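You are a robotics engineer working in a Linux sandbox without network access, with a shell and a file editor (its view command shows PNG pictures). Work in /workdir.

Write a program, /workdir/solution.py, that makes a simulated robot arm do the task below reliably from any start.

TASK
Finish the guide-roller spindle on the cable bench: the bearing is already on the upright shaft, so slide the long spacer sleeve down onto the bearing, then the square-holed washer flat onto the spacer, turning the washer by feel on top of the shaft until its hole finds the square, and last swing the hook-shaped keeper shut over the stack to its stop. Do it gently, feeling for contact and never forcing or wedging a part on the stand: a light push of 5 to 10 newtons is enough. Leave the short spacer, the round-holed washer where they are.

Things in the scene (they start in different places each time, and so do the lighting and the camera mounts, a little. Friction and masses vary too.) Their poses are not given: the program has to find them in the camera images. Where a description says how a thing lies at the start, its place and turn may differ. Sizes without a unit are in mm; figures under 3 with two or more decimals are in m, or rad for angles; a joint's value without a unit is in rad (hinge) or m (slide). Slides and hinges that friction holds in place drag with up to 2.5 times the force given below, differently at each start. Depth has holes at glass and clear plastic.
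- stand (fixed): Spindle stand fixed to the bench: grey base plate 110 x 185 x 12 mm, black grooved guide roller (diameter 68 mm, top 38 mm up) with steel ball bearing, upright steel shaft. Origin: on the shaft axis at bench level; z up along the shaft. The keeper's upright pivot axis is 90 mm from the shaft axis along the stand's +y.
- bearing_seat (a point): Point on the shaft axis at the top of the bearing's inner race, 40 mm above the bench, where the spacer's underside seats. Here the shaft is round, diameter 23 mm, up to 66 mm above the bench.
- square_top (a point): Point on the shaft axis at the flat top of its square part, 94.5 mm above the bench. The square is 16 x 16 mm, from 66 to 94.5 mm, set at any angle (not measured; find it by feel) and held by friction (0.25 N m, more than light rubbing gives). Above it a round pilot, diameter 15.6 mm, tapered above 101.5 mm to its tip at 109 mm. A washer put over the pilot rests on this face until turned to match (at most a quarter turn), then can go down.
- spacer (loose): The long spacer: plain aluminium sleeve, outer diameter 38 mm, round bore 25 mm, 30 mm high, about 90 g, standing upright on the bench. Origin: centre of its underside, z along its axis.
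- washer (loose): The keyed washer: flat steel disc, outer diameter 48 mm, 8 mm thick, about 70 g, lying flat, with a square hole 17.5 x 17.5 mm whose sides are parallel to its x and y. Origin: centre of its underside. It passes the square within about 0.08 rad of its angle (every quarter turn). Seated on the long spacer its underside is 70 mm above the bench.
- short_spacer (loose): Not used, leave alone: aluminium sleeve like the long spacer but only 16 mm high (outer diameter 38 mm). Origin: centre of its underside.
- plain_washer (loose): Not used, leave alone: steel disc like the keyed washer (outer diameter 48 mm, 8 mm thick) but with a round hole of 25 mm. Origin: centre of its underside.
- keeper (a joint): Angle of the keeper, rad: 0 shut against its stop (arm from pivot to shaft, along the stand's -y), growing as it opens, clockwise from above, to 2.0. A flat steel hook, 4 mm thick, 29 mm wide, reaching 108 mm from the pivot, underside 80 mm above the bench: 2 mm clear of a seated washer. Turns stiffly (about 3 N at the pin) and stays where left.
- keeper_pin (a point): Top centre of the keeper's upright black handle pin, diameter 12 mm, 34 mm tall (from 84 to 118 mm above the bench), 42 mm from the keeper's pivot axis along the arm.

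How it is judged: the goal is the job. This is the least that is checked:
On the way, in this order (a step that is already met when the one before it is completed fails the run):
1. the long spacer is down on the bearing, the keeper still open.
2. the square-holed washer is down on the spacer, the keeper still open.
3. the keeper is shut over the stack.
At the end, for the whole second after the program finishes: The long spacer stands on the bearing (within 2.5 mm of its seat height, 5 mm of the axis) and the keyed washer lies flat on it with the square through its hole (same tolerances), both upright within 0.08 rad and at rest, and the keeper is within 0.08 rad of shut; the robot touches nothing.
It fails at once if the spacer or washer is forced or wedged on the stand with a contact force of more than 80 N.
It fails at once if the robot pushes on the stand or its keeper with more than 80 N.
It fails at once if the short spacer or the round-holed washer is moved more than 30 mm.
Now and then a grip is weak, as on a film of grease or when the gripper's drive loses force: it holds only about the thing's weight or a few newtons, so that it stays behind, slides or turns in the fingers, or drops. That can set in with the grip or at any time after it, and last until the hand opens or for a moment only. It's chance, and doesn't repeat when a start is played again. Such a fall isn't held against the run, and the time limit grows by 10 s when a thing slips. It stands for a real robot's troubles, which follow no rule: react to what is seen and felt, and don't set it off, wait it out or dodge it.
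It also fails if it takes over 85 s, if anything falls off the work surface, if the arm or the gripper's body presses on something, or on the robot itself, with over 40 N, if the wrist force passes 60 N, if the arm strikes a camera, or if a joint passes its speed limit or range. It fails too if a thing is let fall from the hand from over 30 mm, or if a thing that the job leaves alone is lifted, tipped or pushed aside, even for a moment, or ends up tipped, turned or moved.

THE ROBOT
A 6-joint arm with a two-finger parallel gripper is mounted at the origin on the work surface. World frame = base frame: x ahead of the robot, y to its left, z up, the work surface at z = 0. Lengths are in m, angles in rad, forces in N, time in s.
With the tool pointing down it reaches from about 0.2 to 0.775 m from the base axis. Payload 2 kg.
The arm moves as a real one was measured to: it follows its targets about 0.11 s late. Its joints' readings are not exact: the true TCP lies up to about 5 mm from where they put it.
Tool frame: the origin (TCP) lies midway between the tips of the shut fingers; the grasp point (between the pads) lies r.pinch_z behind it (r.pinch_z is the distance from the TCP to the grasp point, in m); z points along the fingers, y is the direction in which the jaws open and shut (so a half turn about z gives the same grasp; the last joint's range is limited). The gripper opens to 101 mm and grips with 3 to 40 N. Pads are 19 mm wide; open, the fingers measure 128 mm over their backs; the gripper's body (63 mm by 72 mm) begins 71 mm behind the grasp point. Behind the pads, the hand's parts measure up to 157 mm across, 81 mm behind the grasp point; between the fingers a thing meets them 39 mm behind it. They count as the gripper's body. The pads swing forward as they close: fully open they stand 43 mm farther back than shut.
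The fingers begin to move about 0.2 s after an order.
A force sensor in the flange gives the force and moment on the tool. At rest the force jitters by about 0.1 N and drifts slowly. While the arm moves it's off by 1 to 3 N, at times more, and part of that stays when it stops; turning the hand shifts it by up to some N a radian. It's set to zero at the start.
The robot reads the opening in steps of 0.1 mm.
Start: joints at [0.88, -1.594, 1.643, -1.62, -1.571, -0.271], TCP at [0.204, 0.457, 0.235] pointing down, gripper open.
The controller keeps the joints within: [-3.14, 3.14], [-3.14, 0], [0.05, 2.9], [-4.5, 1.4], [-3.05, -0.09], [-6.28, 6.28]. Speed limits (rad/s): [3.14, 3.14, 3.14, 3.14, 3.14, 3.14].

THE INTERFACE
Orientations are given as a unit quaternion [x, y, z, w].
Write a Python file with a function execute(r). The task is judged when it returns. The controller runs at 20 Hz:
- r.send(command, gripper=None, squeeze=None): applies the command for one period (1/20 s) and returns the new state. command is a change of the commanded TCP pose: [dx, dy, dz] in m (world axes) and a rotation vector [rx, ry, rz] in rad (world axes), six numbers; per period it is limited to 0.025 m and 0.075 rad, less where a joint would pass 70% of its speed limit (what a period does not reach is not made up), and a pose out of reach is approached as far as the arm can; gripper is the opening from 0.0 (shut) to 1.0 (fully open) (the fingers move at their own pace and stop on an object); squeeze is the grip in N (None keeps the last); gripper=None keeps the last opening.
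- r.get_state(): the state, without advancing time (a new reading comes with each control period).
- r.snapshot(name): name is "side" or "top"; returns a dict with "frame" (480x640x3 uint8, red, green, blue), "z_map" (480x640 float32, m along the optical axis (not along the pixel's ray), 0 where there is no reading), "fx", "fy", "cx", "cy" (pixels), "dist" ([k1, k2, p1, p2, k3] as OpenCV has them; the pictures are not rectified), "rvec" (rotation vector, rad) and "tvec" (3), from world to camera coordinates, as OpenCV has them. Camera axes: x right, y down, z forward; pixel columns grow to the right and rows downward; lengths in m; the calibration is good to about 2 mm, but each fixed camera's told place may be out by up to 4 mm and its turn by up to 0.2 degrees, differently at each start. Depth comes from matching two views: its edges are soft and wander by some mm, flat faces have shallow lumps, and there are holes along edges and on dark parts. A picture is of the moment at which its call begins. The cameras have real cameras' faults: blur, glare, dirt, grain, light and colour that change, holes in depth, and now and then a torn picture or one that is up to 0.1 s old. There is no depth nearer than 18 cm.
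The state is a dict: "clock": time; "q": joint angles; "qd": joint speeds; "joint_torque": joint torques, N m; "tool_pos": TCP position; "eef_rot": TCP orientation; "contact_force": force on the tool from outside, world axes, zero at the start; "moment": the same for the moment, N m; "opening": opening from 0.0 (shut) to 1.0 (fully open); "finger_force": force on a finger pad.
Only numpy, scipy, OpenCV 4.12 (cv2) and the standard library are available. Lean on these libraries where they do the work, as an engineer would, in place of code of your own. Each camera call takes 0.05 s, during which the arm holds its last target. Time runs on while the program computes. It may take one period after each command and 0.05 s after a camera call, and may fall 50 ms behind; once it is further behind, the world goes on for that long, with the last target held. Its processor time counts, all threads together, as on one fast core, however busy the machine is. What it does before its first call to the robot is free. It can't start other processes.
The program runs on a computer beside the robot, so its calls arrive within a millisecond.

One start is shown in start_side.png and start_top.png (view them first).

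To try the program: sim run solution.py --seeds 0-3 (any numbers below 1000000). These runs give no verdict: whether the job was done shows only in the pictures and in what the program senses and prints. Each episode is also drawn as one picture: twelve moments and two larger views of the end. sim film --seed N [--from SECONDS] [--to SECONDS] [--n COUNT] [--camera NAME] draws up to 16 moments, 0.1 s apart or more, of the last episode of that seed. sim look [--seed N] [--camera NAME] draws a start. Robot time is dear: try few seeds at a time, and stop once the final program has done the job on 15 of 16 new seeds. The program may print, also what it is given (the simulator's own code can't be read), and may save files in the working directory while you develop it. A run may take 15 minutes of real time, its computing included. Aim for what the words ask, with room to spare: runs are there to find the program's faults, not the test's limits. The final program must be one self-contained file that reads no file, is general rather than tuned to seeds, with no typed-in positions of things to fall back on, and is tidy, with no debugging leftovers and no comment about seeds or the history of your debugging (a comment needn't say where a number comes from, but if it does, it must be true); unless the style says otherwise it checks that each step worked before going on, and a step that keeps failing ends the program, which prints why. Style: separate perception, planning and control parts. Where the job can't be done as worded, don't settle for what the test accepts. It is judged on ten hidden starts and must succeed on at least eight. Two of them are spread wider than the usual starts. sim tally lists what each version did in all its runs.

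View /workdir/start_side.png

View /workdir/start_top.png

```bash
cd /workdir; ls -la; sim --help; sim run --help; sim film --help; sim look --help; nproc; python3 -c "import cv2,scipy,numpy;print(cv2.__version__,scipy.__version__,numpy.__version__)"; python3 -c "import matplotlib"
```

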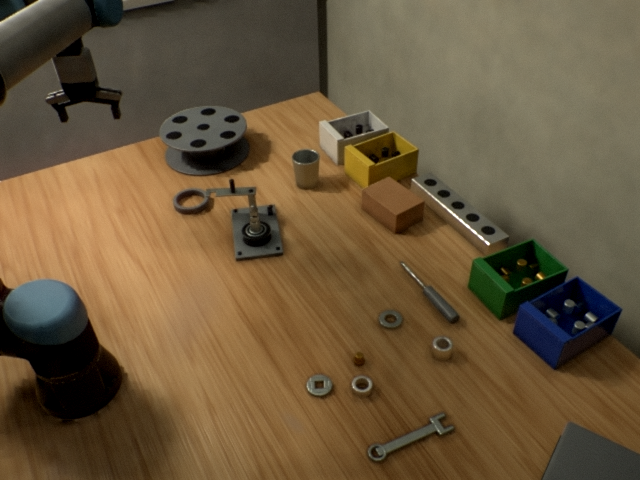

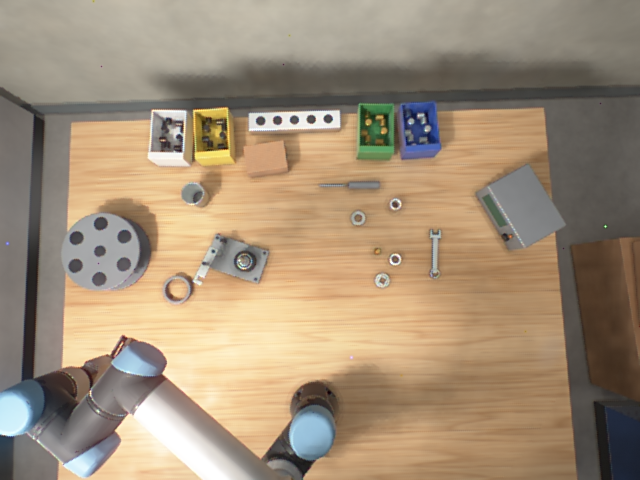

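```text
total 752
drwxr-xr-x  3 agent agent   4096 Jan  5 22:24 .
drwxr-xr-x 23 root  root    4096 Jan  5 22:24 ..
drwxr-xr-x  2 agent agent   4096 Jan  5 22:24 pics
-rw-r--r--  1 agent agent 431784 Jan  1  1970 start_side.png
-rw-r--r--  1 agent agent 320311 Jan  1  1970 start_top.png
usage: sim [-h] {run,look,film,tally} ...

positional arguments:
  {run,look,film,tally}

options:
  -h, --help            show this help message and exit
usage: sim run [-h] [--seeds SEEDS] [--film] program

positional arguments:
  program

options:
  -h, --help     show this help message and exit
  --seeds SEEDS
  --film
usage: sim film [-h] [--seed SEED] [--from START] [--to STOP] [--n N]
                [--camera CAMERA]

options:
  -h, --help       show this help message and exit
  --seed SEED
  --from START
  --to STOP
  --n N
  --camera CAMERA
usage: sim look [-h] [--seed SEED] [--camera CAMERA]

options:
  -h, --help       show this help message and exit
  --seed SEED
  --camera CAMERA
4
4.12.0 1.16.1 2.3.5
Traceback (most recent call last):
  File "<string>", line 1, in <module>
    import matplotlib
ModuleNotFoundError: No module named 'matplotlib'
```

```bash
cd /workdir; mkdir -p dev data; cat > dev/cap.py <<'E'
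import numpy as np, pickle, time, os
def execute(r):
    s=r.get_state(); print(s, r.pinch_z, [a for a in dir(r) if not a.startswith('_')])
    d={n:[r.snapshot(n) for i in range(8)] for n in ('top','side')}
    k=d['top'][0]
    tag='%.5f'%k['tvec'][0]
    print('tag',tag)
    for n in d: print({a:b for a,b in d[n][0].items() if a not in('frame','z_map')})
    pickle.dump(d,open('/workdir/data/cap_%s.pkl'%tag,'wb'))
E
time sim run dev/cap.py --seeds 0-5; ls data pics
```

```text
seed 0: ran (2.1 s)
  peaks (forces smoothed over 0.04 s; joint_speed as a share of its limit): {'wrist_N': 0.02, 'joint_speed': 0.0}
  printed:
    {'clock': 0.0, 'q': array([ 0.879684, -1.593912,  1.643424, -1.6203  , -1.5708  , -0.271332]), 'qd': array([ 0.00160299, -0.00095756, -0.00404411, -0.00120086, -0.00310035,
           -0.0002761 ]), 'joint_torque': array([ 4.23954037e-02, -2.12008690e+01, -2.25202353e+01, -2.46599775e+00,
           -1.10052110e-02,  2.08073463e-02]), 'tool_pos': array([0.20377782, 0.45657305, 0.23498785]), 'eef_rot': array([ 8.38915926e-01,  5.44261030e-01, -3.42219731e-06,  2.99925871e-06]), 'contact_force': array([0., 0., 0.]), 'moment': array([-5.11991559e-05, -7.20388480e-04,  4.35770483e-04]), 'finger_force': 0.0, 'opening': 1.0} 0.015 ['Unreachable', 'get_state', 'pinch_z', 'send', 'snapshot']
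    tag -0.04868
    {'fx': 380.1, 'fy': 380.1, 'cx': 319.6, 'cy': 242.3, 'dist': array([0., 0., 0., 0., 0.]), 'rvec': array([ 2.15306342, -2.16555301,  0.13509511]), 'tvec': array([-0.04868095,  0.52473151,  1.17125456])}
    {'fx': 608.4, 'fy': 608.4, 'cx': 325.6333333333334, 'cy': 259.5, 'dist': array([-0.0055,  0.    ,  0.    ,  0.    ,  0.    ]), 'rvec': array([ 2.26833108, -0.5607546 ,  0.25306436]), 'tvec': array([-0.48353794,  0.20188353,  1.14774027])}
seed 1: ran (2.1 s)
  peaks (forces smoothed over 0.04 s; joint_speed as a share of its limit): {'wrist_N': 0.02, 'joint_speed': 0.0}
  printed:
    {'clock': 0.0, 'q': array([ 0.879708, -1.593888,  1.6434  , -1.620312, -1.5708  , -0.271296]), 'qd': array([-6.25827509e-04,  6.13596841e-04, -3.56874612e-03,  6.40866280e-06,
            3.10175175e-03,  2.53615510e-03]), 'joint_torque': array([  0.05367268, -21.26906259, -22.49449664,  -2.45827475,
             0.04646126,   0.04843358]), 'tool_pos': array([0.20377591, 0.45658888, 0.23498929]), 'eef_rot': array([8.38919192e-01, 5.44255997e-01, 2.30240318e-06, 1.20214702e-06]), 'contact_force': array([0., 0., 0.]), 'moment': array([0.00834971, 0.00556615, 0.00314626]), 'finger_force': 0.0, 'opening': 1.0} 0.015 ['Unreachable', 'get_state', 'pinch_z', 'send', 'snapshot']
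    tag -0.02864
    {'fx': 380.1, 'fy': 380.1, 'cx': 319.6, 'cy': 242.3, 'dist': array([0., 0., 0., 0., 0.]), 'rvec': array([ 2.13112145, -2.17468857,  0.14099079]), 'tvec': array([-0.02864197,  0.5237529 ,  1.1910149 ])}
    {'fx': 608.4, 'fy': 608.4, 'cx': 325.6333333333334, 'cy': 259.5, 'dist': array([-0.0055,  0.    ,  0.    ,  0.    ,  0.    ]), 'rvec': array([ 2.26621975, -0.60281924,  0.23149646]), 'tvec': array([-0.46706464,  0.22570625,  1.15114577])}
seed 2: ran (2.1 s)
  peaks (forces smoothed over 0.04 s; joint_speed as a share of its limit): {'wrist_N': 0.02, 'joint_speed': 0.0}
  printed:
    {'clock': 0.0, 'q': array([ 0.87972 , -1.593888,  1.643412, -1.6203  , -1.570812, -0.271284]), 'qd': array([-0.00102775, -0.00139871,  0.00123312,  0.00130343,  0.00154004,
           -0.00264603]), 'joint_torque': array([ 4.25822235e-02, -2.13149031e+01, -2.25222676e+01, -2.46703447e+00,
           -6.28644274e-03, -3.74546246e-02]), 'tool_pos': array([0.20376827, 0.45658243, 0.23498219]), 'eef_rot': array([ 8.38919192e-01,  5.44255997e-01, -7.34927723e-06,  1.05211744e-05]), 'contact_force': array([0., 0., 0.]), 'moment': array([-0.00012818,  0.00121303,  0.00091474]), 'finger_force': 0.0, 'opening': 1.0} 0.015 ['Unreachable', 'get_state', 'pinch_z', 'send', 'snapshot']
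    tag -0.06012
    {'fx': 380.1, 'fy': 380.1, 'cx': 319.6, 'cy': 242.3, 'dist': array([0., 0., 0., 0., 0.]), 'rvec': array([ 2.18630528, -2.15040386,  0.16518315]), 'tvec': array([-0.06012314,  0.52569261,  1.19474914])}
    {'fx': 608.4, 'fy': 608.4, 'cx': 325.6333333333334, 'cy': 259.5, 'dist': array([-0.0055,  0.    ,  0.    ,  0.    ,  0.    ]), 'rvec': array([ 2.28969574, -0.59397223,  0.2604509 ]), 'tvec': array([-0.48950168,  0.21189623,  1.15998906])}
seed 3: ran (2.1 s)
  peaks (forces smoothed over 0.04 s; joint_speed as a share of its limit): {'wrist_N': 0.02, 'joint_speed': 0.0}
  printed:
    {'clock': 0.0, 'q': array([ 0.879708, -1.5939  ,  1.6434  , -1.6203  , -1.570776, -0.271296]), 'qd': array([-0.00155854,  0.00165581, -0.00046374,  0.00194502, -0.00104963,
           -0.00188914]), 'joint_torque': array([-9.43460434e-04, -2.13919197e+01, -2.25339834e+01, -2.40869101e+00,
            1.82537252e-02, -7.45200621e-03]), 'tool_pos': array([0.20376664, 0.45659023, 0.23499387]), 'eef_rot': array([ 8.38919192e-01,  5.44255997e-01, -1.29202553e-06, -1.02468740e-05]), 'contact_force': array([0., 0., 0.]), 'moment': array([-0.00657326,  0.00102955,  0.00501097]), 'finger_force': 0.0, 'opening': 1.0} 0.015 ['Unreachable', 'get_state', 'pinch_z', 'send', 'snapshot']
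    tag -0.03517
    {'fx': 380.1, 'fy': 380.1, 'cx': 319.6, 'cy': 242.3, 'dist': array([0., 0., 0., 0., 0.]), 'rvec': array([ 2.1915742 , -2.14212185,  0.0939079 ]), 'tvec': array([-0.03517273,  0.50377949,  1.21108572])}
    {'fx': 608.4, 'fy': 608.4, 'cx': 325.6333333333334, 'cy': 259.5, 'dist': array([-0.0055,  0.    ,  0.    ,  0.    ,  0.    ]), 'rvec': array([ 2.26896978, -0.58242048,  0.26323755]), 'tvec': array([-0.46964369,  0.20833643,  1.13472623])}
seed 4: ran (2.1 s)
  peaks (forces smoothed over 0.04 s; joint_speed as a share of its limit): {'wrist_N': 0.02, 'joint_speed': 0.0}
  printed:
    {'clock': 0.0, 'q': array([ 0.879708, -1.593888,  1.643412, -1.620288, -1.570788, -0.271296]), 'qd': array([-0.00036098,  0.00080865, -0.00173322, -0.00129812, -0.00190051,
            0.00049058]), 'joint_torque': array([  0.0335129 , -21.35525264, -22.53421634,  -2.44641162,
            -0.05279434,  -0.02845212]), 'tool_pos': array([0.20376503, 0.456582  , 0.23498099]), 'eef_rot': array([ 8.38919192e-01,  5.44255997e-01, -1.66683427e-05,  8.69279585e-07]), 'contact_force': array([0., 0., 0.]), 'moment': array([ 0.00116605, -0.00218089,  0.01020551]), 'finger_force': 0.0, 'opening': 1.0} 0.015 ['Unreachable', 'get_state', 'pinch_z', 'send', 'snapshot']
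    tag -0.03865
    {'fx': 380.1, 'fy': 380.1, 'cx': 319.6, 'cy': 242.3, 'dist': array([0., 0., 0., 0., 0.]), 'rvec': array([ 2.15818568, -2.13171738,  0.12830804]), 'tvec': array([-0.03865405,  0.52704414,  1.19443473])}
    {'fx': 608.4, 'fy': 608.4, 'cx': 325.6333333333334, 'cy': 259.5, 'dist': array([-0.0055,  0.    ,  0.    ,  0.    ,  0.    ]), 'rvec': array([ 2.29346353, -0.52160591,  0.22179432]), 'tvec': array([-0.46791926,  0.18777238,  1.18969289])}
seed 5: ran (2.1 s)
  peaks (forces smoothed over 0.04 s; joint_speed as a share of its limit): {'wrist_N': 0.02, 'joint_speed': 0.0}
  printed:
    {'clock': 0.0, 'q': array([ 0.879708, -1.593912,  1.6434  , -1.620324, -1.570788, -0.27132 ]), 'qd': array([ 0.00086707,  0.00344697, -0.00238779, -0.00273614,  0.00058044,
           -0.00032678]), 'joint_torque': array([  0.03865685, -21.45056526, -22.58630437,  -2.42244249,
            -0.06675197,   0.02421682]), 'tool_pos': array([0.20377428, 0.45659319, 0.23500205]), 'eef_rot': array([ 8.38912660e-01,  5.44266064e-01,  1.76788393e-05, -9.91379441e-06]), 'contact_force': array([0., 0., 0.]), 'moment': array([-0.00982169, -0.0034544 , -0.00083793]), 'finger_force': 0.0, 'opening': 1.0} 0.015 ['Unreachable', 'get_state', 'pinch_z', 'send', 'snapshot']
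    tag -0.04169
    {'fx': 380.1, 'fy': 380.1, 'cx': 319.6, 'cy': 242.3, 'dist': array([0., 0., 0., 0., 0.]), 'rvec': array([ 2.15412256, -2.18406115,  0.14709955]), 'tvec': array([-0.04169194,  0.51464761,  1.18795762])}
    {'fx': 608.4, 'fy': 608.4, 'cx': 325.6333333333334, 'cy': 259.5, 'dist': array([-0.0055,  0.    ,  0.    ,  0.    ,  0.    ]), 'rvec': array([ 2.25141236, -0.61076703,  0.2398816 ]), 'tvec': array([-0.46158195,  0.23956216,  1.15521081])}
6 run
data:
cap_-0.02864.pkl
cap_-0.03517.pkl
cap_-0.03865.pkl
cap_-0.04169.pkl
cap_-0.04868.pkl
cap_-0.06012.pkl

pics:

real	0m21.966s
user	0m0.025s
sys	0m0.007s
```

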